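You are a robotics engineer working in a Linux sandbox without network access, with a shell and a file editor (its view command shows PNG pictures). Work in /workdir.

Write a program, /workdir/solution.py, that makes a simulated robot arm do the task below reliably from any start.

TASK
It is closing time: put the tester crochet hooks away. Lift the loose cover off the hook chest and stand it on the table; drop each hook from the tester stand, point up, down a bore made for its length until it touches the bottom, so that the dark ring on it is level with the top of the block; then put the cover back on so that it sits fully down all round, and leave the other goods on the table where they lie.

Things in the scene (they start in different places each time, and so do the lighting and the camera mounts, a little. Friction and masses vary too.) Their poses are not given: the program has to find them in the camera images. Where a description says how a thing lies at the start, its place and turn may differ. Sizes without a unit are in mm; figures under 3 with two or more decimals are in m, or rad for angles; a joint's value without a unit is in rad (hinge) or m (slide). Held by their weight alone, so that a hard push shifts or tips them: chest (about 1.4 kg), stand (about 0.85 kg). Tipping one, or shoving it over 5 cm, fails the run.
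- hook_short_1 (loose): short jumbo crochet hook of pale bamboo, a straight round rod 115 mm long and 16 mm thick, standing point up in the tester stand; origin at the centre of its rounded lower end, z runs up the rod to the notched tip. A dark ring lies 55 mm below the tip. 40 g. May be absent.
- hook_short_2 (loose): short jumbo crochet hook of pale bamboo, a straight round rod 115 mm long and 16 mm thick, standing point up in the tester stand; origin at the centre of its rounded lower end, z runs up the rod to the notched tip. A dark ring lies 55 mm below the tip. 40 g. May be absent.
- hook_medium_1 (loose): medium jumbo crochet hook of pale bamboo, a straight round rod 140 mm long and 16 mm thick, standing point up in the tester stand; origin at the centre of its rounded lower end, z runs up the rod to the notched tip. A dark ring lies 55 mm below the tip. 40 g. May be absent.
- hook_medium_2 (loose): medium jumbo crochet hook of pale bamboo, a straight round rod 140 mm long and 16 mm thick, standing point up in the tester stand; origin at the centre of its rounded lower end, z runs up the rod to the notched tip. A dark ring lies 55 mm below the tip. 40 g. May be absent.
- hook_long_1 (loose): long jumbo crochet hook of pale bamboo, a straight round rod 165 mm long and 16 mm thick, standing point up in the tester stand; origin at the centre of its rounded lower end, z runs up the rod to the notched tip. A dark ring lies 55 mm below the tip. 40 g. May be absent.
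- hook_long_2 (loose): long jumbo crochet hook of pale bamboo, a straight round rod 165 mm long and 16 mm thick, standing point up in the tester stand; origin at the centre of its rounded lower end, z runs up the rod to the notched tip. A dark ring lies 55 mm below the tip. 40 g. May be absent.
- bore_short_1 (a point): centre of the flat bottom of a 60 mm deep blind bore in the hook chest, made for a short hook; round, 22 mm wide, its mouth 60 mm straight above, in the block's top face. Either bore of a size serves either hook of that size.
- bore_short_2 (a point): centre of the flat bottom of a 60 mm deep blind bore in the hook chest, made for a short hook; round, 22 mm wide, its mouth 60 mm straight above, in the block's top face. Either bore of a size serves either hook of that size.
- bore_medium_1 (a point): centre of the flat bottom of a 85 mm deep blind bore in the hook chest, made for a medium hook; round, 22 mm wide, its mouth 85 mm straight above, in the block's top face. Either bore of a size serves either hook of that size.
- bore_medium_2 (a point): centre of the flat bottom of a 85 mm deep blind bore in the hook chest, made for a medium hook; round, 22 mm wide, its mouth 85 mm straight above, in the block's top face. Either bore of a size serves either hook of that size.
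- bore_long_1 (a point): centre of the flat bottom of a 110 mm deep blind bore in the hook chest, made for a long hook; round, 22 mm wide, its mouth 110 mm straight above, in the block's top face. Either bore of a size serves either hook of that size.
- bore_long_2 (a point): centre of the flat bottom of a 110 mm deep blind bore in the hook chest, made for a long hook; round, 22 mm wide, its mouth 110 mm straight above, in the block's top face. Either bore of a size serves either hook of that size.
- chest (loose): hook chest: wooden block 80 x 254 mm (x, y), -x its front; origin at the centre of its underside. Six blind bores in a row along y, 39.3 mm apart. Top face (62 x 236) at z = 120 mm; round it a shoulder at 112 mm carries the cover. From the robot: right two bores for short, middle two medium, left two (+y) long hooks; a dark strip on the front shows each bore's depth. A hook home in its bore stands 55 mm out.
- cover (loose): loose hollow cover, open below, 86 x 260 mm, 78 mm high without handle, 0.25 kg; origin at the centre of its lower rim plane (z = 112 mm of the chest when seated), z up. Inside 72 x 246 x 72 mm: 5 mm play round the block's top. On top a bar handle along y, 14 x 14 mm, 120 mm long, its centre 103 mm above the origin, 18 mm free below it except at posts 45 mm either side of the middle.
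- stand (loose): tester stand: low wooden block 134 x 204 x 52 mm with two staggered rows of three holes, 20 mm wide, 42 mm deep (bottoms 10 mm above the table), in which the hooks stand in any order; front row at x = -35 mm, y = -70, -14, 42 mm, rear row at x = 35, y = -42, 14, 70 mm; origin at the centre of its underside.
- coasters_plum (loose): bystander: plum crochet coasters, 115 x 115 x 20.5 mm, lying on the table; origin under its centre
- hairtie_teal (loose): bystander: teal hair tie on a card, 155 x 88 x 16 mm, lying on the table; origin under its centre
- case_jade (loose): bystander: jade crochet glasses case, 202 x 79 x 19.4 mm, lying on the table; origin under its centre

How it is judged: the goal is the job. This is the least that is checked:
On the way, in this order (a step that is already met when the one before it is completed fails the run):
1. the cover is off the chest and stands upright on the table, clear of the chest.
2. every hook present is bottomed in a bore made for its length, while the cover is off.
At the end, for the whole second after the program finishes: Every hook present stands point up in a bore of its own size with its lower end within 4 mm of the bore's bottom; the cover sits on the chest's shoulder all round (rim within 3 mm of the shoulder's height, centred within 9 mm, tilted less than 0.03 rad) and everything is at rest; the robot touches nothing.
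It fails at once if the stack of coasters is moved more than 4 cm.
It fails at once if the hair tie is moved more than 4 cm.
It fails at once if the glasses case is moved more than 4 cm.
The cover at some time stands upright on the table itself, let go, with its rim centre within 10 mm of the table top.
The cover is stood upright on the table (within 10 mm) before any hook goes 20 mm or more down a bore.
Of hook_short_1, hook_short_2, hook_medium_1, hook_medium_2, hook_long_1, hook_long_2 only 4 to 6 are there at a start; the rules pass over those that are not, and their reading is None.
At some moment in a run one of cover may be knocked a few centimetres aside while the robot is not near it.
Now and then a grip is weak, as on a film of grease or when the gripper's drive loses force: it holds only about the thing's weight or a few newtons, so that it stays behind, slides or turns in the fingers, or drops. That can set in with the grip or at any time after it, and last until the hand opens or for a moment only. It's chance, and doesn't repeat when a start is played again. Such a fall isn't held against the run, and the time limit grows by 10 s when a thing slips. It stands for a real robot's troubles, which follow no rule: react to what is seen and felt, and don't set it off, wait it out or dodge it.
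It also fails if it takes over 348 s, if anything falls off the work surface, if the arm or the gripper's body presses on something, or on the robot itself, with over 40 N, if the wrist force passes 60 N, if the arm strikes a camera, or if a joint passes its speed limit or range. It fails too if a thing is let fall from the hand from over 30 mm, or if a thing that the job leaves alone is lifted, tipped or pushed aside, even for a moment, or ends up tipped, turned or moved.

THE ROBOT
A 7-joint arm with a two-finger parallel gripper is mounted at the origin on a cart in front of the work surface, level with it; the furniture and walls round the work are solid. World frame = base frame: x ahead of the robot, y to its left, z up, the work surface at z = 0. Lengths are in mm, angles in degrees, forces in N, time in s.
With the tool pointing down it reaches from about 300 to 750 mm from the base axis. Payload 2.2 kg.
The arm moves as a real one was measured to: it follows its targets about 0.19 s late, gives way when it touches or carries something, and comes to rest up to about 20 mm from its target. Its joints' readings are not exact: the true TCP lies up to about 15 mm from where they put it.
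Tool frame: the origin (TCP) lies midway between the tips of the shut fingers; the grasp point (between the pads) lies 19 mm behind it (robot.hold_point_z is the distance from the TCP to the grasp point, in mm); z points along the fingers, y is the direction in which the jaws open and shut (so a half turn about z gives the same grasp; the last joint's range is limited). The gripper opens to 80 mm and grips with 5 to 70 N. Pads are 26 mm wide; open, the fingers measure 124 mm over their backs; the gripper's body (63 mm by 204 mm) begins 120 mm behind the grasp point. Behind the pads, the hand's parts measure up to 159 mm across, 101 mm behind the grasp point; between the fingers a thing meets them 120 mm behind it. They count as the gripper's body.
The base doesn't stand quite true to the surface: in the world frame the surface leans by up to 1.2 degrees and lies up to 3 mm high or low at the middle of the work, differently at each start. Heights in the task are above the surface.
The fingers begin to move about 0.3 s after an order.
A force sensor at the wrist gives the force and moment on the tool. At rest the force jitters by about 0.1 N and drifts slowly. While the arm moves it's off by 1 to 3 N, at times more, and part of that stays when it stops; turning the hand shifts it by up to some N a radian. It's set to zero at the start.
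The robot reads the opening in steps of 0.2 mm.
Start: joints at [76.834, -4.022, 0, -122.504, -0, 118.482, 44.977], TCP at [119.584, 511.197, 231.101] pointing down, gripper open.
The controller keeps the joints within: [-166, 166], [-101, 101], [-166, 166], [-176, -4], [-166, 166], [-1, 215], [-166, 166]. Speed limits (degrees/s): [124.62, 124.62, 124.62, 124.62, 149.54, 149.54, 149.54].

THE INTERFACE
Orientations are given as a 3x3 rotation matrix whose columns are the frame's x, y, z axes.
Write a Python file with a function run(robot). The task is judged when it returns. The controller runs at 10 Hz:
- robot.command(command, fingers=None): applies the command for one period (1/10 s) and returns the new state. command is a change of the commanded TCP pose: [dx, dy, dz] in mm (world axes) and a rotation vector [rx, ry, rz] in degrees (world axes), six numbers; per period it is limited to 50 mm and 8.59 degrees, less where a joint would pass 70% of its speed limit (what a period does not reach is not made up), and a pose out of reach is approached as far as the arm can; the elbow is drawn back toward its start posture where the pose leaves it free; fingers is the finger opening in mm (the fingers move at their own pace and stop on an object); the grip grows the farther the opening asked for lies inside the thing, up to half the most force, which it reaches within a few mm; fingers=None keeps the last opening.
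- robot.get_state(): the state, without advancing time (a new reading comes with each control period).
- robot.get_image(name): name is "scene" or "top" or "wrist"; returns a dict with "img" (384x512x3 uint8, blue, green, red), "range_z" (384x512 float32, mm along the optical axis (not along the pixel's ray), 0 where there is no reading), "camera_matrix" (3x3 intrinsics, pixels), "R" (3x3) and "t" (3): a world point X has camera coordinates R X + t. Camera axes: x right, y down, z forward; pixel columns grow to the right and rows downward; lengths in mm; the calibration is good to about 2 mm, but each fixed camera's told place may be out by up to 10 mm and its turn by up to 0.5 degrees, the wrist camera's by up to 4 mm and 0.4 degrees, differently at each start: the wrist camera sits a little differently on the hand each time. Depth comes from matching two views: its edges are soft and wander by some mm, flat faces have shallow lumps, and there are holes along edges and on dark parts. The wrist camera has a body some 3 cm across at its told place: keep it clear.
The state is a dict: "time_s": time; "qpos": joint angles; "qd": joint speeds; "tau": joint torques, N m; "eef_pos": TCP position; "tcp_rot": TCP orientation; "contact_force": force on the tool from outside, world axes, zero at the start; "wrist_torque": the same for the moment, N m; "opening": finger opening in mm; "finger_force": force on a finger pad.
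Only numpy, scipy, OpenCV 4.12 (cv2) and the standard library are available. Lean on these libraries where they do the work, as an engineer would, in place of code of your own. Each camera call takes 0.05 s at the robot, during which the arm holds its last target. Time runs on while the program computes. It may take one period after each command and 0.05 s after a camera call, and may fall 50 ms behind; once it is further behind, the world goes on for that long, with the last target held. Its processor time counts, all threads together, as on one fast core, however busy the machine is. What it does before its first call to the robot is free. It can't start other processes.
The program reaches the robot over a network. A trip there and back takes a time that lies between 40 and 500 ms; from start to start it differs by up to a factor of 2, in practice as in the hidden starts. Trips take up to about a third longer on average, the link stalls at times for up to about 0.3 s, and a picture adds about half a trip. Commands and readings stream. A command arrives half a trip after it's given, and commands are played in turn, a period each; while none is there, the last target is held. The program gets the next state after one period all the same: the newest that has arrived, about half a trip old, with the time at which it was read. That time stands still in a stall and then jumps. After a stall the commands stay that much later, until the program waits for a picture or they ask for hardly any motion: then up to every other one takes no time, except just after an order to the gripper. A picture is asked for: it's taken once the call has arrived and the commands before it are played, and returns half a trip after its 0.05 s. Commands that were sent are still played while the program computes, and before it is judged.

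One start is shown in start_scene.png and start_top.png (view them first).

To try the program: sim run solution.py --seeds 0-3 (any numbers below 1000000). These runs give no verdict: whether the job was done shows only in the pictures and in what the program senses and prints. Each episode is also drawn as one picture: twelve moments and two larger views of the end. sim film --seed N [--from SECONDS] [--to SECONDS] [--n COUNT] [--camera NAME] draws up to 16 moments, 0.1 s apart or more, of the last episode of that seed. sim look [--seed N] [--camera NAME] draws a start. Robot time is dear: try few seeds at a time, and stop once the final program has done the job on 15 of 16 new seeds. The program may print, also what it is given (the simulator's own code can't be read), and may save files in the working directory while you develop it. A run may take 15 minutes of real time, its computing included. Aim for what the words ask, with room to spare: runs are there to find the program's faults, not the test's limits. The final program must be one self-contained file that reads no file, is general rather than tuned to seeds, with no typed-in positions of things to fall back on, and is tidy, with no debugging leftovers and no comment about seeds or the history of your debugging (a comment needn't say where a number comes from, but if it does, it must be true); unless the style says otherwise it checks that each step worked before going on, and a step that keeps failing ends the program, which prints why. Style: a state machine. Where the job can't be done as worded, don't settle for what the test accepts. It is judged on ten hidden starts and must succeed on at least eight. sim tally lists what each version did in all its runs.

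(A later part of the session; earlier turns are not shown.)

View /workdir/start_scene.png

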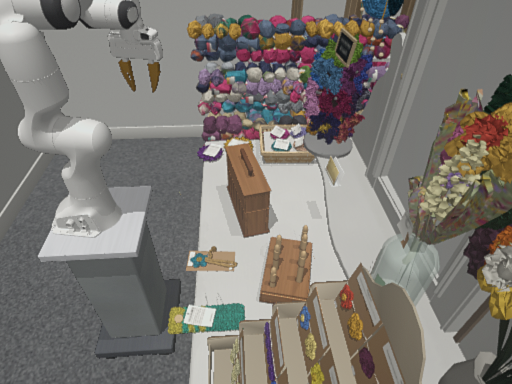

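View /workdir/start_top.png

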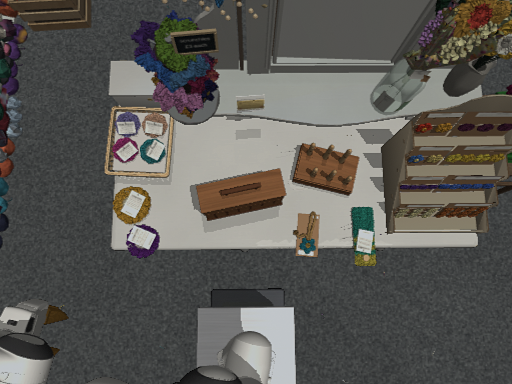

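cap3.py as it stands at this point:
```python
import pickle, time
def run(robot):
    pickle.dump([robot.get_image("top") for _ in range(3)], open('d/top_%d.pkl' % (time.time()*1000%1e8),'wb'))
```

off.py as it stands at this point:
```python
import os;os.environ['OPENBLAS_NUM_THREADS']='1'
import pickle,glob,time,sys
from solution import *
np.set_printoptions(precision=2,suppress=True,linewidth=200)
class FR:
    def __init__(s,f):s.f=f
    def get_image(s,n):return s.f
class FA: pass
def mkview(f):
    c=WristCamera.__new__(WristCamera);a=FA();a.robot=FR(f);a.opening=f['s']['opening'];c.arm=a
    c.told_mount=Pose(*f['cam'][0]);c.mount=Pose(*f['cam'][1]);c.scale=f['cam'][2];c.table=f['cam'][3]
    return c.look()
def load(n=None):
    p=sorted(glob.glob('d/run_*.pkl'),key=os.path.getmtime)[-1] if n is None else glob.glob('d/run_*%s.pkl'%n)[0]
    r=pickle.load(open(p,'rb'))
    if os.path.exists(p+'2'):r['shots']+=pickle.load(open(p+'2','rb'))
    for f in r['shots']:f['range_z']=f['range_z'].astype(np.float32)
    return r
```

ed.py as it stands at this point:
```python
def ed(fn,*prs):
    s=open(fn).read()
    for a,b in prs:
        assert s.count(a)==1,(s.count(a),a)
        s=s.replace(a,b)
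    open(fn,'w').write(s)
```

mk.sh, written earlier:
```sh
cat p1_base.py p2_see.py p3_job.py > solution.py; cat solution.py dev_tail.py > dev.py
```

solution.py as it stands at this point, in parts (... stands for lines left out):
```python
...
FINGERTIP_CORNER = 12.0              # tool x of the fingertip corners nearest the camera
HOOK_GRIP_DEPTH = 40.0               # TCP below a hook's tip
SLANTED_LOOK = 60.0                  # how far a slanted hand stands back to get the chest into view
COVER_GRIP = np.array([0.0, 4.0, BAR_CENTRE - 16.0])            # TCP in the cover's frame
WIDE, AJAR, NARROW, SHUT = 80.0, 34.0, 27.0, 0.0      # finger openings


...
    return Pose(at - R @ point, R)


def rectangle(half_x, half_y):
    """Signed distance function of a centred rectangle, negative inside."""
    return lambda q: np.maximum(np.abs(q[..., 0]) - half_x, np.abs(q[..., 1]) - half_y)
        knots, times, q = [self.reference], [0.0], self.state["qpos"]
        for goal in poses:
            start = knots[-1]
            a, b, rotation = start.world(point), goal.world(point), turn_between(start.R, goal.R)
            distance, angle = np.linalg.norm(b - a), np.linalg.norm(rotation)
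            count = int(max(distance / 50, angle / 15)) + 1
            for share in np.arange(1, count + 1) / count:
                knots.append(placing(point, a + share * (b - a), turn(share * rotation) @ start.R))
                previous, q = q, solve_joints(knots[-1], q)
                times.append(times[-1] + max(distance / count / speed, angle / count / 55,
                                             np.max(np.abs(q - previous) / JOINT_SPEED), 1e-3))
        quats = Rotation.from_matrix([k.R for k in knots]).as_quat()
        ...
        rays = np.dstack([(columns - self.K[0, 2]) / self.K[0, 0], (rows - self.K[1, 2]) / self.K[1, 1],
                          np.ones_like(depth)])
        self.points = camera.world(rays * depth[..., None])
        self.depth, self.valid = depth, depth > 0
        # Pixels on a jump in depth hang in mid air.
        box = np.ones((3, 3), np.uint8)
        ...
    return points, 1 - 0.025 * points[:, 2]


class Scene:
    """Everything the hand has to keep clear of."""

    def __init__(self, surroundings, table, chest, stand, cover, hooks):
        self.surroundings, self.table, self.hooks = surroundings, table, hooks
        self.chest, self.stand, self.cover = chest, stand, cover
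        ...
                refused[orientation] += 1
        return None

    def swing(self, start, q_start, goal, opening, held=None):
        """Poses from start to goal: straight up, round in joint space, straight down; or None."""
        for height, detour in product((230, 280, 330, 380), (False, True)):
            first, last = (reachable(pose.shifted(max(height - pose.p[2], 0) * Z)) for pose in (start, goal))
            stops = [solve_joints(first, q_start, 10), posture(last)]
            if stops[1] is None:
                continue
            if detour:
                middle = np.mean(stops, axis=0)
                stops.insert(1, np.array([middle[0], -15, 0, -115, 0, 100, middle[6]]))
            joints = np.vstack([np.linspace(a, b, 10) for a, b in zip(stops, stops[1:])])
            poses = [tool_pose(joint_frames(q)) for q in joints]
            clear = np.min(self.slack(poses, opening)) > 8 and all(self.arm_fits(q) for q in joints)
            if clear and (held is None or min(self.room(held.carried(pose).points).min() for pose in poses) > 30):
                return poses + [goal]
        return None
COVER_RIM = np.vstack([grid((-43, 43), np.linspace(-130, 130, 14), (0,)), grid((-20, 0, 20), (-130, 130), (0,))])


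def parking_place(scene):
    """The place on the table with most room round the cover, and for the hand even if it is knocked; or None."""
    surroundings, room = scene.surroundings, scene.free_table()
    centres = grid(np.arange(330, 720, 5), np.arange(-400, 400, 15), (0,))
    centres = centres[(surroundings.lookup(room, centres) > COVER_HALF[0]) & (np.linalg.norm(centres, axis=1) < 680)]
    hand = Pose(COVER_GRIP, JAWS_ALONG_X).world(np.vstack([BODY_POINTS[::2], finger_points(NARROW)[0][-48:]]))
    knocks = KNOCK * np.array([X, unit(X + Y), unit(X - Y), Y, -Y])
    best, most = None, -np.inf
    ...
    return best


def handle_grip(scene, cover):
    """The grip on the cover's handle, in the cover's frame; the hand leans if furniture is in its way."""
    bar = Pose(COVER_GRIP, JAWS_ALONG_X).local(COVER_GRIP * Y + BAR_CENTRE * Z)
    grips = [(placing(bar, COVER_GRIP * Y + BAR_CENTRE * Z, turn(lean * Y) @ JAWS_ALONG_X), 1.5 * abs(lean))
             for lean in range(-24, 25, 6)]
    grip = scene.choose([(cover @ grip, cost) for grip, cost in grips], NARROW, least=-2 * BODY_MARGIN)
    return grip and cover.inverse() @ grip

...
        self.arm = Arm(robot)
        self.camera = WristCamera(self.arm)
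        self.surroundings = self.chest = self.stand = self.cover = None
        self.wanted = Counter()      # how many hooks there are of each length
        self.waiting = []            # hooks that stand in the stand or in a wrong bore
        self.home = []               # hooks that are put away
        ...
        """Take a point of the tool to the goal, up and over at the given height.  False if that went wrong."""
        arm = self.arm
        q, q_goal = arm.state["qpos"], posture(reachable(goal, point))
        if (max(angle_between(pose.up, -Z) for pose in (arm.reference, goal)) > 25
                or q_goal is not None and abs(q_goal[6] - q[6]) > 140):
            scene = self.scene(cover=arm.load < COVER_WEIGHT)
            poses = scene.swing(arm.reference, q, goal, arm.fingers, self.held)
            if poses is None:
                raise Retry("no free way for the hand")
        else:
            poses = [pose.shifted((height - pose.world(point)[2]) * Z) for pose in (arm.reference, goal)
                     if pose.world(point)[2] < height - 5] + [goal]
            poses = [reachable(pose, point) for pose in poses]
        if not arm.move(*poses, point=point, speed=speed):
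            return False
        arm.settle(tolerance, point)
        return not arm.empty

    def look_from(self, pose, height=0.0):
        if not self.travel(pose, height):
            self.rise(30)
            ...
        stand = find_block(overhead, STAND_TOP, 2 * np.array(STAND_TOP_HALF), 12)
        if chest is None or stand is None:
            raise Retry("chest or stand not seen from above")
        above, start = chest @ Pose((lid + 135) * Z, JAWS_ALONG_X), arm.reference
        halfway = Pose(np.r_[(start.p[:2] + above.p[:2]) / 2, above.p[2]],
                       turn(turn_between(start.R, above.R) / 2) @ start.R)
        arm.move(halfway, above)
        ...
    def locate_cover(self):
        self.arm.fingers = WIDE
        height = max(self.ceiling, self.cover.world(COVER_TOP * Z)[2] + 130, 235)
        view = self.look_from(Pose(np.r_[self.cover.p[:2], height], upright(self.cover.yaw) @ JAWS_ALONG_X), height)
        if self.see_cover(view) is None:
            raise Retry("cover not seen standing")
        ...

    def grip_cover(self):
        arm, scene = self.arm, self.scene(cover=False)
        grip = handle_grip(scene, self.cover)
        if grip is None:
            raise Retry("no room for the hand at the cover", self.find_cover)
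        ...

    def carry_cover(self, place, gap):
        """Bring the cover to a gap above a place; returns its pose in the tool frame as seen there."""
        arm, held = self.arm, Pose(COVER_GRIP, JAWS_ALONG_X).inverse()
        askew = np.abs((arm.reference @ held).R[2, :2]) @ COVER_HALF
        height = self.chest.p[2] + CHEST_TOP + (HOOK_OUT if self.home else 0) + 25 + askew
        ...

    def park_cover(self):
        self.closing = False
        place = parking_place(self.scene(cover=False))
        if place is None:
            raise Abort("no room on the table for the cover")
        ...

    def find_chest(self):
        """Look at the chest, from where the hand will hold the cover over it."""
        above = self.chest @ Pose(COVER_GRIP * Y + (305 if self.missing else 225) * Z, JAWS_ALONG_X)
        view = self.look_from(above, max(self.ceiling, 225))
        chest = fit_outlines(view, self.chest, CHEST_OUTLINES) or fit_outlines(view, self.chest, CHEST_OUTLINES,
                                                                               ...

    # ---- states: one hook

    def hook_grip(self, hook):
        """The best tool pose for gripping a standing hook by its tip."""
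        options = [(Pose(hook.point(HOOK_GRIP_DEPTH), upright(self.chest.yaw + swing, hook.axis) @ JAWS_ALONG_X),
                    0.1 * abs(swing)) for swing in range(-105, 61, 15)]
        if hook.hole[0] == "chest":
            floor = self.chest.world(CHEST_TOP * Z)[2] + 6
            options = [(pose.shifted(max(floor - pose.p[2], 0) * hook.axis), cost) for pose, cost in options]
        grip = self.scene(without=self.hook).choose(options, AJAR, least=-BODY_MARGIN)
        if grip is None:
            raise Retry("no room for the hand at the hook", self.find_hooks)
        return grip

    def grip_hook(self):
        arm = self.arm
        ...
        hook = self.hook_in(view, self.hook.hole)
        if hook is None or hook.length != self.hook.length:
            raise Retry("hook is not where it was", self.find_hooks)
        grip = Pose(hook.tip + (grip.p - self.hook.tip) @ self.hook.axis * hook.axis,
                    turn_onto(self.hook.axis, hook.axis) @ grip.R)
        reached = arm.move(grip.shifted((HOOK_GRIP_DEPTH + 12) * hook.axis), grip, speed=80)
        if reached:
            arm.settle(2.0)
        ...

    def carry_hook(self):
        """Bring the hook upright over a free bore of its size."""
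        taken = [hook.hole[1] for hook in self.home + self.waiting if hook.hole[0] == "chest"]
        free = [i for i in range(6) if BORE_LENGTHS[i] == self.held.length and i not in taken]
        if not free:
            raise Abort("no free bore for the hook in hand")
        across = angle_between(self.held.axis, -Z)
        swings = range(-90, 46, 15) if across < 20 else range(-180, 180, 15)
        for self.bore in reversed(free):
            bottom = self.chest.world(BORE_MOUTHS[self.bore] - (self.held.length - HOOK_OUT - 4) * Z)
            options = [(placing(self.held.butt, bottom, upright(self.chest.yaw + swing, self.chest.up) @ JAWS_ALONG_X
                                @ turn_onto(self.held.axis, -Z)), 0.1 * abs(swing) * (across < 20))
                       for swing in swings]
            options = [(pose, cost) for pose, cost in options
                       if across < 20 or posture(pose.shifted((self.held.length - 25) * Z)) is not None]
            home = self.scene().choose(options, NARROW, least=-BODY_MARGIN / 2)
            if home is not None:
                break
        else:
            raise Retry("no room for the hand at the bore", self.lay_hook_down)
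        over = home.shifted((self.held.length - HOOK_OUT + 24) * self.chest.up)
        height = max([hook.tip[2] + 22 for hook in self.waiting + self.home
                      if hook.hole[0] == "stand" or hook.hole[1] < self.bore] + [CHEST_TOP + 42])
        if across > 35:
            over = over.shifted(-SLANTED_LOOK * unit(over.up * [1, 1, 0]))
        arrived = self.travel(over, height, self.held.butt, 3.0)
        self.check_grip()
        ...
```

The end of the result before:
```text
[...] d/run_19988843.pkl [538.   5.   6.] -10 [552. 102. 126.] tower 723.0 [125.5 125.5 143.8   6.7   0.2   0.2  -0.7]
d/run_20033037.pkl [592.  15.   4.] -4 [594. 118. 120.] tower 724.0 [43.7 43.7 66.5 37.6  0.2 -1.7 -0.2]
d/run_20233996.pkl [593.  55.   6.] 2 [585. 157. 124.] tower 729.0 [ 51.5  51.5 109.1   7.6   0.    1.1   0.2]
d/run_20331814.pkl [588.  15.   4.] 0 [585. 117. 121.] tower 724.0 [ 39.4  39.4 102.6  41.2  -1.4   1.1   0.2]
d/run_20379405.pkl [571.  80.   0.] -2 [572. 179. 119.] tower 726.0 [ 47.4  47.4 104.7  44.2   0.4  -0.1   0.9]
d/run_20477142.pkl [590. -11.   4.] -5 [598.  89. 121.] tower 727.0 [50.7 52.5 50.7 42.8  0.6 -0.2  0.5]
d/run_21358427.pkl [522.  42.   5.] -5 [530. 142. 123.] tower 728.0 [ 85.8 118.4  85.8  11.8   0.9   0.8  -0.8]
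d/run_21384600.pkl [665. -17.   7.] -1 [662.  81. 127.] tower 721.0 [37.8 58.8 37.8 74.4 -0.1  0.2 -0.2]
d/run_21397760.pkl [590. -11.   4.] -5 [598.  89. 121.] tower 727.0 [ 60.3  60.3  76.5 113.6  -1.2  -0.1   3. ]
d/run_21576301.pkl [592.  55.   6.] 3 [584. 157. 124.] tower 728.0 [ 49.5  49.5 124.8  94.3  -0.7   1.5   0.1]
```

```bash
cd /workdir && rm -f d/run_19* d/run_20*; cat > cap3.py <<'E'
import pickle, time
def run(robot):
    pickle.dump([robot.get_image("top")], open('d/top_%d.pkl' % (time.time()*1000%1e8),'wb'))
E
time sim run cap3.py --seeds 200-239 | tail -2; cat > t18.py <<'E'
from off import *
L=[]
for p in sorted(glob.glob('d/top_*')):
    shot=pickle.load(open(p,'rb'))[0]
    o=View(shot,told_pose(shot),np.zeros(3))
    chest=find_block(o,190,2*np.array(COVER_HALF),12); stand=find_block(o,STAND_TOP,2*np.array(STAND_TOP_HALF),12)
    P=o.points[o.solid]; P=P[(P[:,2]>240)&(P[:,2]<650)&(P[:,0]>680)&(P[:,0]<880)&(P[:,1]>0)&(P[:,1]<300)]
    s=Surroundings(o,np.zeros(3),chest,stand); sc=Scene(s,o.table,chest,stand,None,[])
    seat=chest@Pose(COVER_GRIP+SHOULDER*Z,JAWS_ALONG_X)
    q=seat.local(P); d=np.sort(box_distance(q+[0,0,210],(32,102),71))[5]; d2=np.sort(box_distance(q+[-70,-8,205],(15,32),40))[5]
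    b=chest.world(BORE_MOUTHS[5]); db=np.sort(np.linalg.norm(P[:,:2]-b[:2],axis=1))[5]
    L.append((*chest.p[:2],chest.yaw,*b[:2],db,d,d2,sc.slack([seat],NARROW)[1][0],*stand.p[:2],stand.yaw))
L=np.array(L); print(L[np.argsort(L[:,5])].round(0))
E
python3 t18.py
```

```text
  peaks (forces smoothed over 0.04 s; joint_speed as a share of its limit): {'wrist_N': 0.05, 'joint_speed': 0.0}
40 run
[[ 644.   37.   -4.  651.  133.   63.   52.   31.    3.  572. -242.  -16.]
 [ 642.   20.   -1.  645.  120.   63.   41.   24.   -5.  573. -241.  -12.]
 [ 622.   40.   -6.  634.  139.   79.   49.   39.   12.  581. -289.   -2.]
 [ 632.   29.    3.  630.  129.   79.   42.   38.   -1.  548. -271.   -8.]
 [ 645.    6.    0.  646.  105.   83.   66.   48.   17.  628. -274.    6.]
 [ 634.    4.    2.  628.  104.   83.   65.   55.   21.  588. -309.   21.]
 [ 625.   89.  -10.  642.  184.   84.   13.   40.  -14.  594. -304.   11.]
 [ 617.   92.   -3.  621.  189.   84.    1.   39.  -25.  544. -312.   13.]
 [ 600.   21.  -12.  621.  118.   84.   63.   48.   17.  593. -262.   30.]
 [ 617.   20.    4.  612.  118.   92.   44.   52.    7.  574. -330.    3.]
 [ 606.   15.   -5.  612.  114.   94.   70.   67.   37.  596. -279.   -6.]
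 [ 586.   70.   -8.  598.  169.  104.   31.   67.    2.  558. -343.   -3.]
 [ 591.   55.    2.  588.  151.  104.   27.   61.   -1.  547. -279.   -2.]
 [ 596.   56.   -7.  608.  153.  105.   41.   66.   10.  612. -306.  -13.]
 [ 593.  -21.  -14.  618.   77.  107.  121.   87.   55.  568. -304.   -5.]
 [ 592.   91.   -6.  602.  189.  118.   20.   70.  -12.  605. -225.    4.]
 [ 601.  -13.   -2.  604.   86.  119.  112.   96.   62.  554. -309.   -1.]
 [ 623.  -53.    4.  618.   46.  123.  115.  103.   61.  545. -323.   -5.]
 [ 590.   49.    6.  583.  147.  124.   35.   79.    3.  549. -308.   11.]
 [ 574.  -16.   -3.  580.   81.  125.   96.   93.   61.  570. -285.    2.]
 [ 570.    1.    2.  566.   98.  139.   91.  106.   59.  576. -273.   -1.]
 [ 564.  114.   -5.  575.  211.  144.   37.   94.    4.  558. -298.   -3.]
 [ 575.  -25.   -2.  581.   74.  148.  117.  115.   85.  589. -295.    9.]
 [ 556.    1.   -5.  564.   98.  153.  119.  125.   87.  609. -295.  -31.]
 [ 541.   53.   -7.  553.  150.  156.   80.  117.   49.  621. -243.   16.]
 [ 522.   -3.  -10.  540.   94.  175.  133.  141.  102.  597. -266.    1.]
 [ 541.  -41.    1.  537.   57.  177.  133.  148.  103.  581. -301.   -3.]
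 [ 530.   96.    0.  530.  196.  182.   77.  136.   45.  573. -302.    0.]
 [ 513.   14.   -3.  519.  113.  186.  124.  151.   93.  591. -237.   23.]
 [ 529.   -9.    3.  526.   90.  186.  116.  146.   88.  566. -298.   -4.]
 [ 509.    4.  -13.  531.  101.  191.  157.  160.  124.  574. -307.   -4.]
 [ 529.   80.   11.  509.  174.  200.   89.  153.   59.  609. -279.   15.]
 [ 532.   89.    9.  516.  185.  202.   83.  151.   49.  594. -189.   32.]
 [ 516.   73.    4.  509.  171.  205.   99.  160.   73.  628. -283.   -2.]
 [ 520.   23.   13.  497.  118.  206.  115.  170.   87.  620. -264.  -11.]
 [ 508.  139.   -7.  522.  238.  207.   95.  159.   69.  624. -210.   18.]
 [ 483.   50.   -5.  492.  145.  212.  136.  175.  103.  605. -275.  -16.]
 [ 505.   14.    7.  491.  111.  216.  131.  180.   99.  595. -319.    9.]
 [ 482.  124.   -8.  494.  221.  225.  122.  182.   92.  551. -307.   10.]
 [ 469.   91.  -13.  492.  188.  226.  134.  184.  107.  613. -250.   -3.]
 [ 495.   85.   12.  476.  180.  233.  114.  180.   84.  551. -271.    0.]
 [ 437.  111.   -2.  440.  211.  278.  173.  236.  141.  561. -229.    6.]
 [ 456.   76.    7.  444.  175.  279.  169.  234.  135.  605. -205.   26.]]

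real	1m14.792s
user	0m0.050s
sys	0m0.012s
```

```bash
cd /workdir && cat > t19.py <<'E'
from off import *
r=load()
ims=[]
for f in r['shots']:
    if f['name']=='wrist' and f['cam']:
        if not ims:
            m=Pose(*f['cam'][1]);K=f['camera_matrix'];print(m.p,m.R,K)
            for v in (0,191,383):
                ray=m.R@np.linalg.solve(K,[256,v,1]); print(v,ray/ray[2], m.p+ray/ray[2]*(9-m.p[2]))
        if any(w in f['who'] for w in('carry_cover','grip_cover','insert_hook','check_hook','survey')) and len(ims)<8: ims.append(f['img']);print(f['who'])
cv2.imwrite('o.png',np.vstack([np.hstack(ims[:4]),np.hstack(ims[4:8])]))
E
python3 t19.py
```

View /workdir/o.png

```text
[  66.35   13.15 -182.24] [[ 0.   -0.97 -0.22]
 [ 1.    0.    0.  ]
 [-0.   -0.22  0.97]] [[297.44   0.   253.49]
 [  0.   297.44 189.65]
 [  0.     0.     1.  ]]
0 [0.36 0.01 1.  ] [134.33  14.59   9.  ]
191 [-0.23  0.01  1.  ] [21.45 14.81  9.  ]
383 [-1.03  0.01  1.  ] [-131.54   15.11    9.  ]
['look', 'survey', 'run', 'run']
['look', 'look_from', 'grip_cover', 'run']
['look', 'carry_cover', 'set_cover_down', 'park_cover']
['look', 'see_held_hook', 'insert_hook', 'g']
['look', 'check_hook', 'run', 'run']
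['look', 'see_held_hook', 'insert_hook', 'g']
['look', 'check_hook', 'run', 'run']
['look', 'see_held_hook', 'insert_hook', 'g']
```

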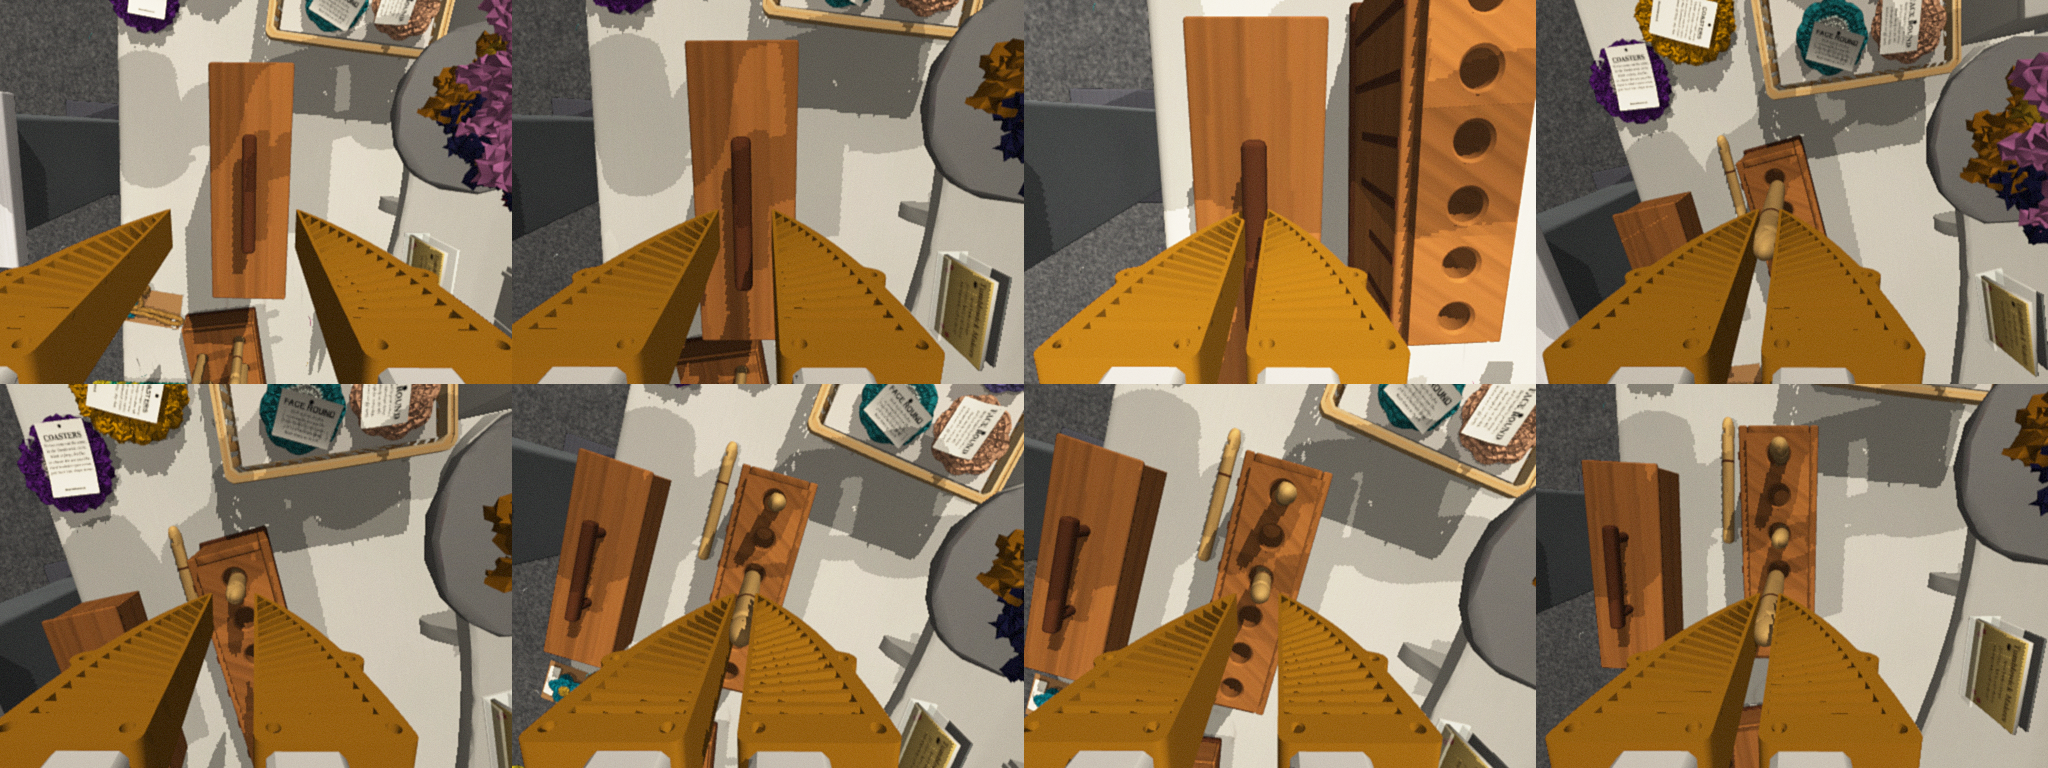

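```bash
cd /workdir && cp solution.py solution_v13.py && python3 - <<'E'
from ed import ed
ed('p1_base.py',
("""COVER_GRIP = np.array([0.0, 4.0, BAR_CENTRE - 16.0])            # TCP in the cover's frame
""","""PAD = np.array([0.0, 0.0, -16.0])    # where things are held, in the tool frame
HANDLE = np.array([0.0, 4.0, BAR_CENTRE])             # where the cover is held, in its own frame
"""),
("""def rectangle(half_x""","""def between(start, goal, point, count):
    \"\"\"Even steps from one pose to another, with the given point of theirs on a straight line.\"\"\"
    a, b, rotation = start.world(point), goal.world(point), turn_between(start.R, goal.R)
    return [placing(point, a + share * (b - a), turn(share * rotation) @ start.R)
            for share in np.arange(1, count + 1) / count]


def rectangle(half_x"""),
("""            a, b, rotation = start.world(point), goal.world(point), turn_between(start.R, goal.R)
            distance, angle = np.linalg.norm(b - a), np.linalg.norm(rotation)
            count = int(max(distance / 50, angle / 15)) + 1
            for share in np.arange(1, count + 1) / count:
                knots.append(placing(point, a + share * (b - a), turn(share * rotation) @ start.R))
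                previous, q = q, solve_joints(knots[-1], q)
""","""            distance = np.linalg.norm(goal.world(point) - start.world(point))
            angle = np.linalg.norm(turn_between(start.R, goal.R))
            count = int(max(distance / 50, angle / 15)) + 1
            for knot in between(start, goal, point, count):
                knots.append(knot)
                previous, q = q, solve_joints(knot, q)
"""))
ed('p2_see.py',("self.depth, self.valid = depth, depth > 0","self.valid = depth > 0"))
ed('p25_plan.py',
("""class Scene:
""","""def drawn_back(pose, distance):
    \"\"\"The pose moved level toward the robot's base, away from the furniture.\"\"\"
    return pose.shifted(-distance * unit(pose.p * [1, 1, 0]))


class Scene:
"""),
("""    def swing(self, start, q_start, goal, opening, held=None):
        \"\"\"Poses from start to goal: straight up, round in joint space, straight down; or None.\"\"\"
        for height, detour in product((230, 280, 330, 380), (False, True)):
            first, last = (reachable(pose.shifted(max(height - pose.p[2], 0) * Z)) for pose in (start, goal))
            stops = [solve_joints(first, q_start, 10), posture(last)]
            if stops[1] is None:
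                continue
            if detour:
                middle = np.mean(stops, axis=0)
                stops.insert(1, np.array([middle[0], -15, 0, -115, 0, 100, middle[6]]))
            joints = np.vstack([np.linspace(a, b, 10) for a, b in zip(stops, stops[1:])])
            poses = [tool_pose(joint_frames(q)) for q in joints]
            clear = np.min(self.slack(poses, opening)) > 8 and all(self.arm_fits(q) for q in joints)
""","""    def direct(self, start, goal, opening, height, point):
        \"\"\"Poses from start to goal: a point of the tool goes up to the height, across and down.
        Where the hand would brush the furniture, it draws back first or comes in from the front.\"\"\"
        first, last = (reachable(pose.shifted(max(height - pose.world(point)[2], 0) * Z), point)
                       for pose in (start, goal))
        ways = [[first, drawn_back(first, out), drawn_back(last, into), last]
                for out, into in product((0, 100), repeat=2)]
        hand = np.vstack([finger_points(opening)[0][-24:], BODY_POINTS])

        def room(way):
            poses = [pose for a, b in zip(way, way[1:]) for pose in between(a, b, point, 12 if a is way[1] else 2)]
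            return self.surroundings.clearance(np.vstack([pose.world(hand) for pose in poses])).min()

        enough = min(room([first, first]), room([last, last]), 40) - 4
        return max(ways, key=lambda way: min(room(way), enough)) + [reachable(goal, point)]

    def swing(self, start, q_start, goal, opening, held=None):
        \"\"\"Poses from start to goal: straight up, round in joint space, straight down; or None.\"\"\"
        enough = min(self.slack([start, goal], opening)[1].min() - 4, 8)
        for height, detour in product((230, 280, 330, 380), (None, "back", "fold")):
            first, last = (reachable(pose.shifted(max(height - pose.p[2], 0) * Z)) for pose in (start, goal))
            stops = [solve_joints(first, q_start, 10), posture(last)]
            if stops[1] is None:
                continue
            if detour == "back":
                stops[1:1] = [solve_joints(drawn_back(pose, 100), q, 6) for pose, q in zip((first, last), stops)]
            elif detour == "fold":
                middle = np.mean(stops, axis=0)
                stops.insert(1, np.array([middle[0], -15, 0, -115, 0, 100, middle[6]]))
            joints = np.vstack([np.linspace(a, b, 10) for a, b in zip(stops, stops[1:])])
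            poses = [tool_pose(joint_frames(q)) for q in joints]
            clear = (np.min(self.slack(poses, opening)) > enough and all(self.arm_fits(q) for q in joints)
                     and np.all((joints > EASY_LOW - 4) & (joints < EASY_HIGH + 4)))
"""),
("def parking_place(scene):","def parking_place(scene, hold):"),
("hand = Pose(COVER_GRIP, JAWS_ALONG_X).world(","hand = hold.world("),
("""def handle_grip(scene, cover):
    \"\"\"The grip on the cover's handle, in the cover's frame; the hand leans if furniture is in its way.\"\"\"
    bar = Pose(COVER_GRIP, JAWS_ALONG_X).local(COVER_GRIP * Y + BAR_CENTRE * Z)
    grips = [(placing(bar, COVER_GRIP * Y + BAR_CENTRE * Z, turn(lean * Y) @ JAWS_ALONG_X), 1.5 * abs(lean))
             for lean in range(-24, 25, 6)]
""","""def cover_hold(scene):
    \"\"\"The tool in the frame of the carried cover: tipped along the handle if furniture stands close to the chest.\"\"\"
    seat = scene.chest @ Pose(SHOULDER * Z, np.eye(3))
    options = [(seat @ placing(PAD, HANDLE, turn(tip * X) @ JAWS_ALONG_X), 0.4 * tip) for tip in (0, 10, 20)]
    return seat.inverse() @ (scene.choose(options, NARROW, least=-BODY_MARGIN) or options[-1][0])


def handle_grip(scene, cover, hold):
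    \"\"\"The grip on the cover's handle, in the cover's frame; the hand leans if furniture is in its way.\"\"\"
    grips = [(placing(PAD, HANDLE, turn(lean * Y) @ hold.R), 1.5 * abs(lean)) for lean in range(-24, 25, 6)]
"""))
ed('p3_job.py',
("""        self.wanted = Counter()      # how""","""        self.hold = None             # the tool in the frame of the carried cover
        self.wanted = Counter()      # how"""),
("""        if (max(angle_between(pose.up, -Z) for pose in (arm.reference, goal)) > 25
                or q_goal is not None and abs(q_goal[6] - q[6]) > 140):
            scene = self.scene(cover=arm.load < COVER_WEIGHT)
            poses""","""        scene = self.scene(cover=arm.load < COVER_WEIGHT)
        if (max(angle_between(pose.up, -Z) for pose in (arm.reference, goal)) > 32
                or q_goal is not None and abs(q_goal[6] - q[6]) > 140):
            poses"""),
("""            poses = [pose.shifted((height - pose.world(point)[2]) * Z) for pose in (arm.reference, goal)
                     if pose.world(point)[2] < height - 5] + [goal]
            poses = [reachable(pose, point) for pose in poses]
""","""            poses = scene.direct(arm.reference, goal, arm.fingers, height, point)
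"""),
("""    def look_from(self""","""    def facing(self, thing, level, height):
        \"\"\"The tool at a height, turned as it holds the cover, and pointing at the middle of a thing's level face.\"\"\"
        target, R = thing.world(level * Z), upright(thing.yaw) @ self.hold.R
        return Pose(target + (height - target[2]) / R[2, 2] * R[:, 2], R)

    def look_from(self"""),
("""        above, start = chest @ Pose((lid + 135) * Z, JAWS_ALONG_X), arm.reference
""","""        self.hold = cover_hold(Scene(Surroundings(overhead, ORIGIN, chest, stand), overhead.table, chest, stand))
        above, start = self.facing(chest, lid, chest.p[2] + lid + 135), arm.reference
"""),
("self.look_from(Pose(np.r_[self.cover.p[:2], height], upright(self.cover.yaw) @ JAWS_ALONG_X), height)","self.look_from(self.facing(self.cover, COVER_TOP, height), height)"),
("handle_grip(scene, self.cover)","handle_grip(scene, self.cover, self.hold)"),
("self.arm, Pose(COVER_GRIP, JAWS_ALONG_X).inverse()","self.arm, self.hold.inverse()"),
("parking_place(self.scene(cover=False))","parking_place(self.scene(cover=False), self.hold)"),
("above = self.chest @ Pose(COVER_GRIP * Y + (305 if self.missing else 225) * Z, JAWS_ALONG_X)","above = self.facing(self.chest, CHEST_TOP, self.chest.p[2] + (305 if self.missing else 225))"),
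("""    def hook_grip(self, hook):
        \"\"\"The best tool pose for gripping a standing hook by its tip.\"\"\"
        options = [(Pose(hook.point(HOOK_GRIP_DEPTH), upright(self.chest.yaw + swing, hook.axis) @ JAWS_ALONG_X),
                    0.1 * abs(swing)) for swing in range(-105, 61, 15)]
        if hook.hole[0] == "chest":
            floor = self.chest.world(CHEST_TOP * Z)[2] + 6
            options = [(pose.shifted(max(floor - pose.p[2], 0) * hook.axis), cost) for pose, cost in options]
        grip = self.scene(without=self.hook).choose(options, AJAR, least=-BODY_MARGIN)
        if grip is None:
            raise Retry("no room for the hand at the hook", self.find_hooks)
        return grip
""","""    def way_home(self, held, least):
        \"\"\"A free bore for a hook held in the given way, and the tool's pose when it is home there; or None.\"\"\"
        others = [hook for hook in self.home + self.waiting if hook is not self.hook]
        taken = [hook.hole[1] for hook in others if hook.hole[0] == "chest"]
        across, scene = angle_between(held.axis, -Z), self.scene(without=self.hook)
        for bore in (i for i in reversed(range(6)) if BORE_LENGTHS[i] == held.length and i not in taken):
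            bottom = self.chest.world(BORE_MOUTHS[bore] - (held.length - HOOK_OUT - 4) * Z)
            options = [(placing(held.butt, bottom, upright(self.chest.yaw + swing, self.chest.up) @ JAWS_ALONG_X
                                @ turn_onto(held.axis, -Z)), 0.1 * abs(swing) * (across < 30))
                       for swing in range(-180, 180, 15)]
            options = [(pose, cost) for pose, cost in options
                       if across < 8 or posture(pose.shifted((held.length - 25) * Z)) is not None]
            home = scene.choose(options, NARROW, least)
            if home is not None:
                return bore, home
        return None

    def hook_grip(self, hook):
        \"\"\"The best tool pose for gripping a standing hook by its tip.
        The hand takes it at a slant if it needs to lean away from the furniture at the bore.\"\"\"
        from_tip = HOOK_GRIP_DEPTH + PAD[2]
        if hook.hole[0] == "chest":
            from_tip = min(from_tip, self.chest.local(hook.tip)[2] - CHEST_TOP - 6 + PAD[2])
        for least, slant in product((2.0, -BODY_MARGIN / 2), (0, 12, 22)):
            grips = [rod_grasp(hook, upright(self.chest.yaw + swing, hook.axis)[:, 0], from_tip, slant, -PAD[2])
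                     for swing in range(-105, 106, 15)]
            way = self.way_home(hook.carried(grips[0].inverse()), least)
            if way is not None:
                options = [(grip, 0.1 * np.linalg.norm(turn_between(grip.R, way[1].R))) for grip in grips]
                grip = self.scene(without=hook).choose(options, AJAR, least=-BODY_MARGIN)
                if grip is not None:
                    return grip
        raise Retry("no room for the hand at the hook or at its bore", self.find_hooks)
"""),
("""        grip = Pose(hook.tip + (grip.p - self.hook.tip) @ self.hook.axis * hook.axis,
                    turn_onto(self.hook.axis, hook.axis) @ grip.R)
""","""        grip = placing(self.hook.tip, hook.tip, turn_onto(self.hook.axis, hook.axis)) @ grip
"""),
("""        taken = [hook.hole[1] for hook in self.home + self.waiting if hook.hole[0] == "chest"]
        free = [i for i in range(6) if BORE_LENGTHS[i] == self.held.length and i not in taken]
        if not free:
            raise Abort("no free bore for the hook in hand")
        across = angle_between(self.held.axis, -Z)
        swings = range(-90, 46, 15) if across < 20 else range(-180, 180, 15)
        for self.bore in reversed(free):
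            bottom = self.chest.world(BORE_MOUTHS[self.bore] - (self.held.length - HOOK_OUT - 4) * Z)
            options = [(placing(self.held.butt, bottom, upright(self.chest.yaw + swing, self.chest.up) @ JAWS_ALONG_X
                                @ turn_onto(self.held.axis, -Z)), 0.1 * abs(swing) * (across < 20))
                       for swing in swings]
            options = [(pose, cost) for pose, cost in options
                       if across < 20 or posture(pose.shifted((self.held.length - 25) * Z)) is not None]
            home = self.scene().choose(options, NARROW, least=-BODY_MARGIN / 2)
            if home is not None:
                break
        else:
            raise Retry("no room for the hand at the bore", self.lay_hook_down)
""","""        way = self.way_home(self.held, 0.0) or self.way_home(self.held, -BODY_MARGIN)
        if way is None:
            raise Retry("no room for the hand at a free bore", self.lay_hook_down)
        self.bore, home = way
"""),
("        if across > 35:\n","        if angle_between(self.held.axis, -Z) > 35:\n"))
ed('p25_plan.py',("table, chest, stand, cover, hooks):","table, chest, stand, cover=None, hooks=()):"))
E
sh mk.sh; grep -n COVER_GRIP solution.py; awk 'length>120' solution.py
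cat > t20.py <<'E'
from off import *
import solution as S
class A: pass
def yawof(p): return round(np.degrees(np.arctan2(p.R[1,0],p.R[0,0]))-90)
rows=[]
for p in sorted(glob.glob('d/top_*')):
    shot=pickle.load(open(p,'rb'))[0]
    o=View(shot,told_pose(shot),np.zeros(3))
    chest=find_block(o,190,2*np.array(COVER_HALF),12); stand=find_block(o,STAND_TOP,2*np.array(STAND_TOP_HALF),12)
    if chest.p[0]<560: continue
    P=o.points[o.solid]; P=P[(P[:,2]>140)&(P[:,2]<650)&(P[:,0]>695)]
    def real(poses):
        return round(min(min(np.sort(box_distance(q+[0,0,210],(32,102),71))[5],np.sort(box_distance(q+[-66,-13,205],(15,20),40))[5],np.sort(box_distance(q+[0,0,350],(40,40),140))[5]) for q in (t.local(P) for t in poses)))
    for dx in (0,25):
      c=chest.shifted(dx*X)
      if dx and c.p[0]<640: continue
      j=Job.__new__(Job); j.camera=A(); j.camera.table=o.table; j.surroundings=Surroundings(o,ORIGIN,chest,stand); j.chest=c;j.stand=stand;j.cover=None;j.home=[];j.lying=[];j.waiting=[];j.held=None
      hold=cover_hold(j.scene()); j.cover=parking_place(j.scene(),hold)
      out=[f"{c.p[:2].round()} {c.yaw:.0f} tip {angle_between(hold.up,-Z):.0f} seat {real([c@hold.shifted(112*Z)])} |"]
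      Ls=[165,165,140,140,115,115]
      j.waiting=[Hook(stand.world(STAND_MOUTHS[i]+(L-42)*Z),stand.up,L,('stand',i)) for i,L in enumerate(Ls)]
      prev=stand @ Pose(np.array([-85, 0, 250]), upright(-90) @ JAWS_ALONG_X)
      tmax=0
      def go(a,b,h,pt,held):
          qa,qb=posture(reachable(a)),posture(reachable(b,pt))
          if qa is None or qb is None: return 'noq'
          if abs(qa[6]-qb[6])>140:
              w=j.scene().swing(a,qa,b,27,held)
              return 'SWINGFAIL' if w is None else 's%d'%real(w)
          w=[a]+j.scene().direct(a,b,27,h,pt)
          return real([x for u,v in zip(w,w[1:]) for x in between(u,v,pt,10)])
      for h in list(j.waiting[:4]):
          j.hook=h; t=time.process_time()
          try: g=j.hook_grip(h)
          except Retry as e: out.append('FAIL'); j.waiting.pop(0); continue
          tmax=max(tmax,time.process_time()-t)
          r0=go(prev,g.shifted(68*Z),205,ORIGIN,None)
          held=h.carried(g.inverse()); j.waiting.pop(0)
          b,home=j.way_home(held,0) or j.way_home(held,-10)
          r1=go(g.shifted(54*Z),home.shifted((h.length-31)*Z),197,held.butt,held)
          j.home.append(Hook(c.world(BORE_MOUTHS[b]+55*Z),c.up,h.length,('chest',b)))
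          prev=home.shifted(68*Z)
          out.append(f"b{b+1} s{angle_between(held.axis,-Z):.0f} y{yawof(g)}>{yawof(home)} [{r0} {r1} {real([home])}]")
      print(*out,round(tmax,2))
E
python3 t20.py
```

```text
[644.  37.] -4 tip 10 seat 59 | b6 s12 y71>86 [s221 66 63] b5 s12 y71>-259 [57 78 76] b4 s0 y86>-259 [70 53 51] b3 s0 y-34>-34 [42 57 52] 0.09
[669.  37.] -4 tip 20 seat 72 | b6 s12 y71>86 [s221 44 39] b5 s12 y71>-244 [33 64 59] b3 s0 y-64>-64 [s37 46 58] b4 s12 y-109>-259 [63 s55 67] 0.09
[634.   4.] 2 tip 0 seat 63 | b6 s0 y62>-253 [125 59 46] b5 s12 y77>-193 [53 s60 66] b4 s0 y2>2 [s70 39 49] b3 s0 y2>2 [52 67 74] 0.09
[659.   4.] 2 tip 20 seat 94 | b6 s12 y62>-268 [144 57 60] b5 s12 y77>-253 [52 73 77] b4 s0 y-13>-253 [69 50 55] b3 s0 y2>-13 [49 56 56] 0.09
[600.  21.] -12 tip 0 seat 56 | b6 s0 y78>-267 [115 61 40] b5 s12 y79>-266 [49 95 94] b4 s0 y-12>-12 [69 51 48] b3 s0 y-12>-12 [49 83 71] 0.09
[586.  70.] -8 tip 10 seat 50 | b6 s0 y67>67 [s161 59 62] b5 s0 y67>-233 [49 64 54] b4 s0 y-23>-23 [54 47 38] b3 s0 y-8>-8 [39 60 50] 0.02
[570.   1.] 2 tip 0 seat 91 | b6 s0 y-28>-28 [132 69 58] b5 s0 y-13>-13 [59 74 66] b4 s0 y2>2 [65 85 78] b3 s0 y2>2 [78 89 113] 0.02
[601. -13.] -2 tip 0 seat 104 | b6 s0 y73>88 [s168 71 64] b5 s0 y-2>-2 [58 57 58] b4 s0 y-2>-2 [59 88 90] b3 s0 y-2>-2 [74 74 105] 0.02
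[596.  56.] -7 tip 10 seat 60 | b6 s0 y68>68 [s145 60 61] b5 s12 y68>-262 [49 111 114] b4 s0 y-22>-22 [77 57 49] b3 s0 y8>-7 [50 69 62] 0.09
[592.  91.] -6 tip 20 seat 52 | b6 s0 y69>69 [s163 62 74] b5 s12 y40>40 [74 57 50] b4 s0 y-36>-36 [51 53 45] b3 s0 y-21>-21 [43 62 56] 0.08
[642.  20.] -1 tip 20 seat 75 | b6 s12 y74>89 [s230 67 64] b5 s12 y74>-256 [57 77 73] b4 s0 y89>-241 [67 65 53] b3 s0 y-31>-31 [58 50 45] 0.09
[667.  20.] -1 tip 20 seat 66 | b6 s12 y74>-256 [s230 47 39] b5 s12 y74>-256 [33 56 49] b3 s0 y-76>-76 [s41 38 39] b4 s12 y-107>-256 [35 s54 65] 0.14
[617.  20.] 4 tip 10 seat 66 | b6 s0 y64>-266 [s138 65 48] b5 s12 y64>-206 [57 s75 72] b4 s0 y-11>-11 [s75 46 45] b3 s0 y19>4 [41 59 67] 0.09
[642.  20.] 4 tip 20 seat 81 | b6 s12 y64>79 [s162 63 59] b5 s12 y64>-206 [52 s61 61] b4 s0 y-101>-251 [56 s41 51] b3 s0 y19>4 [53 42 48] 0.1
[606.  15.] -5 tip 0 seat 70 | b6 s0 y70>85 [s161 66 52] b5 s0 y-20>-20 [53 44 42] b4 s0 y-5>-5 [39 55 55] b3 s0 y-5>-5 [56 78 87] 0.02
[617.  92.] -3 tip 20 seat 43 | b6 s0 y72>72 [s164 47 45] b5 s12 y72>-258 [48 80 80] b4 s0 y72>-258 [74 56 48] b3 s0 y57>87 [55 47 51] 0.09
[642.  92.] -3 tip 20 seat 36 | b6 s12 y57>72 [176 49 56] b5 s12 y72>87 [52 60 58] b3 s0 y72>-243 [51 54 45] b4 s22 y57>-213 [53 s64 77] 0.14
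[575. -25.] -2 tip 0 seat 117 | b6 s0 y-17>-17 [78 67 53] b5 s0 y-2>-2 [56 79 66] b4 s0 y-2>-2 [68 108 102] b3 s0 y-2>-2 [64 64 122] 0.02
[632.  29.] 3 tip 10 seat 60 | b5 s0 y78>-252 [s196 64 43] b6 s12 y78>78 [53 73 68] b4 s0 y-267>-252 [67 65 57] b3 s0 y3>3 [61 48 54] 0.08
[657.  29.] 3 tip 20 seat 71 | b6 s12 y63>-267 [s214 59 53] b5 s12 y78>-252 [48 68 63] b4 s0 y-267>-252 [58 41 36] b3 s0 y-27>-27 [37 38 36] 0.1
[623. -53.] 4 tip 0 seat 110 | b6 s0 y64>-266 [s172 67 62] b5 s0 y4>4 [59 59 72] b4 s0 y4>4 [74 89 88] b3 s0 y4>4 [82 82 88] 0.02
[648. -53.] 4 tip 0 seat 98 | b6 s0 y64>-251 [s172 65 53] b5 s0 y-11>-11 [56 55 46] b4 s0 y4>4 [54 72 76] b3 s0 y4>4 [82 82 77] 0.02
[622.  40.] -6 tip 10 seat 62 | b5 s0 y69>-246 [s158 62 48] b6 s12 y69>69 [57 60 52] b4 s0 y-6>-6 [55 34 33] b3 s0 y-6>-6 [36 65 58] 0.08
[647.  40.] -6 tip 20 seat 71 | b6 s12 y69>-261 [s170 57 54] b5 s12 y69>-261 [47 67 64] b4 s0 y-81>-246 [s57 s39 45] b3 s0 y-36>-36 [49 49 39] 0.1
[645.   6.] 0 tip 0 seat 56 | b5 s0 y60>-240 [s133 75 56] b6 s12 y76>76 [66 64 66] b4 s0 y0>0 [59 41 51] b3 s0 y0>0 [48 70 69] 0.08
[670.   6.] 0 tip 20 seat 91 | b6 s12 y76>-254 [s137 62 57] b5 s12 y76>-254 [52 71 68] b4 s0 y-270>-195 [62 s54 59] b3 s0 y-15>-15 [s55 59 55] 0.14
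[574. -16.] -3 tip 0 seat 96 | b6 s0 y72>72 [s157 65 65] b5 s0 y-18>-18 [47 73 66] b4 s0 y-3>-3 [65 85 81] b3 s0 y-3>-3 [81 83 112] 0.04
[564. 114.] -5 tip 20 seat 57 | b6 s0 y40>40 [145 57 59] b5 s0 y40>40 [60 53 57] b4 s0 y-35>-35 [54 61 52] b3 s0 y-20>-20 [54 69 59] 0.02
[593. -21.] -14 tip 0 seat 93 | b6 s0 y76>-254 [s163 75 56] b5 s0 y-14>-14 [66 64 52] b4 s0 y-14>-14 [51 92 77] b3 s0 y-14>-14 [67 67 108] 0.03
[625.  89.] -10 tip 20 seat 56 | b5 s0 y65>-265 [s124 57 42] b6 s12 y65>65 [50 59 65] b4 s0 y80>-265 [58 61 52] b3 s0 y-10>-10 [53 37 36] 0.14
[650.  89.] -10 tip 20 seat 42 | b6 s12 y65>80 [s137 57 58] b5 s12 y65>-265 [53 63 61] b3 s0 y80>-250 [55 61 52] b4 s22 y65>80 [60 74 82] 0.15
[591.  55.] 2 tip 10 seat 47 | b6 s0 y77>77 [s181 75 63] b5 s12 y77>-253 [69 108 108] b4 s0 y-13>-13 [93 41 35] b3 s0 y2>2 [36 52 48] 0.09
[590.  49.] 6 tip 10 seat 53 | b6 s0 y66>66 [s160 71 68] b5 s0 y-39>66 [55 55 60] b4 s0 y-24>-24 [43 64 54] b3 s0 y6>6 [52 63 54] 0.02
```

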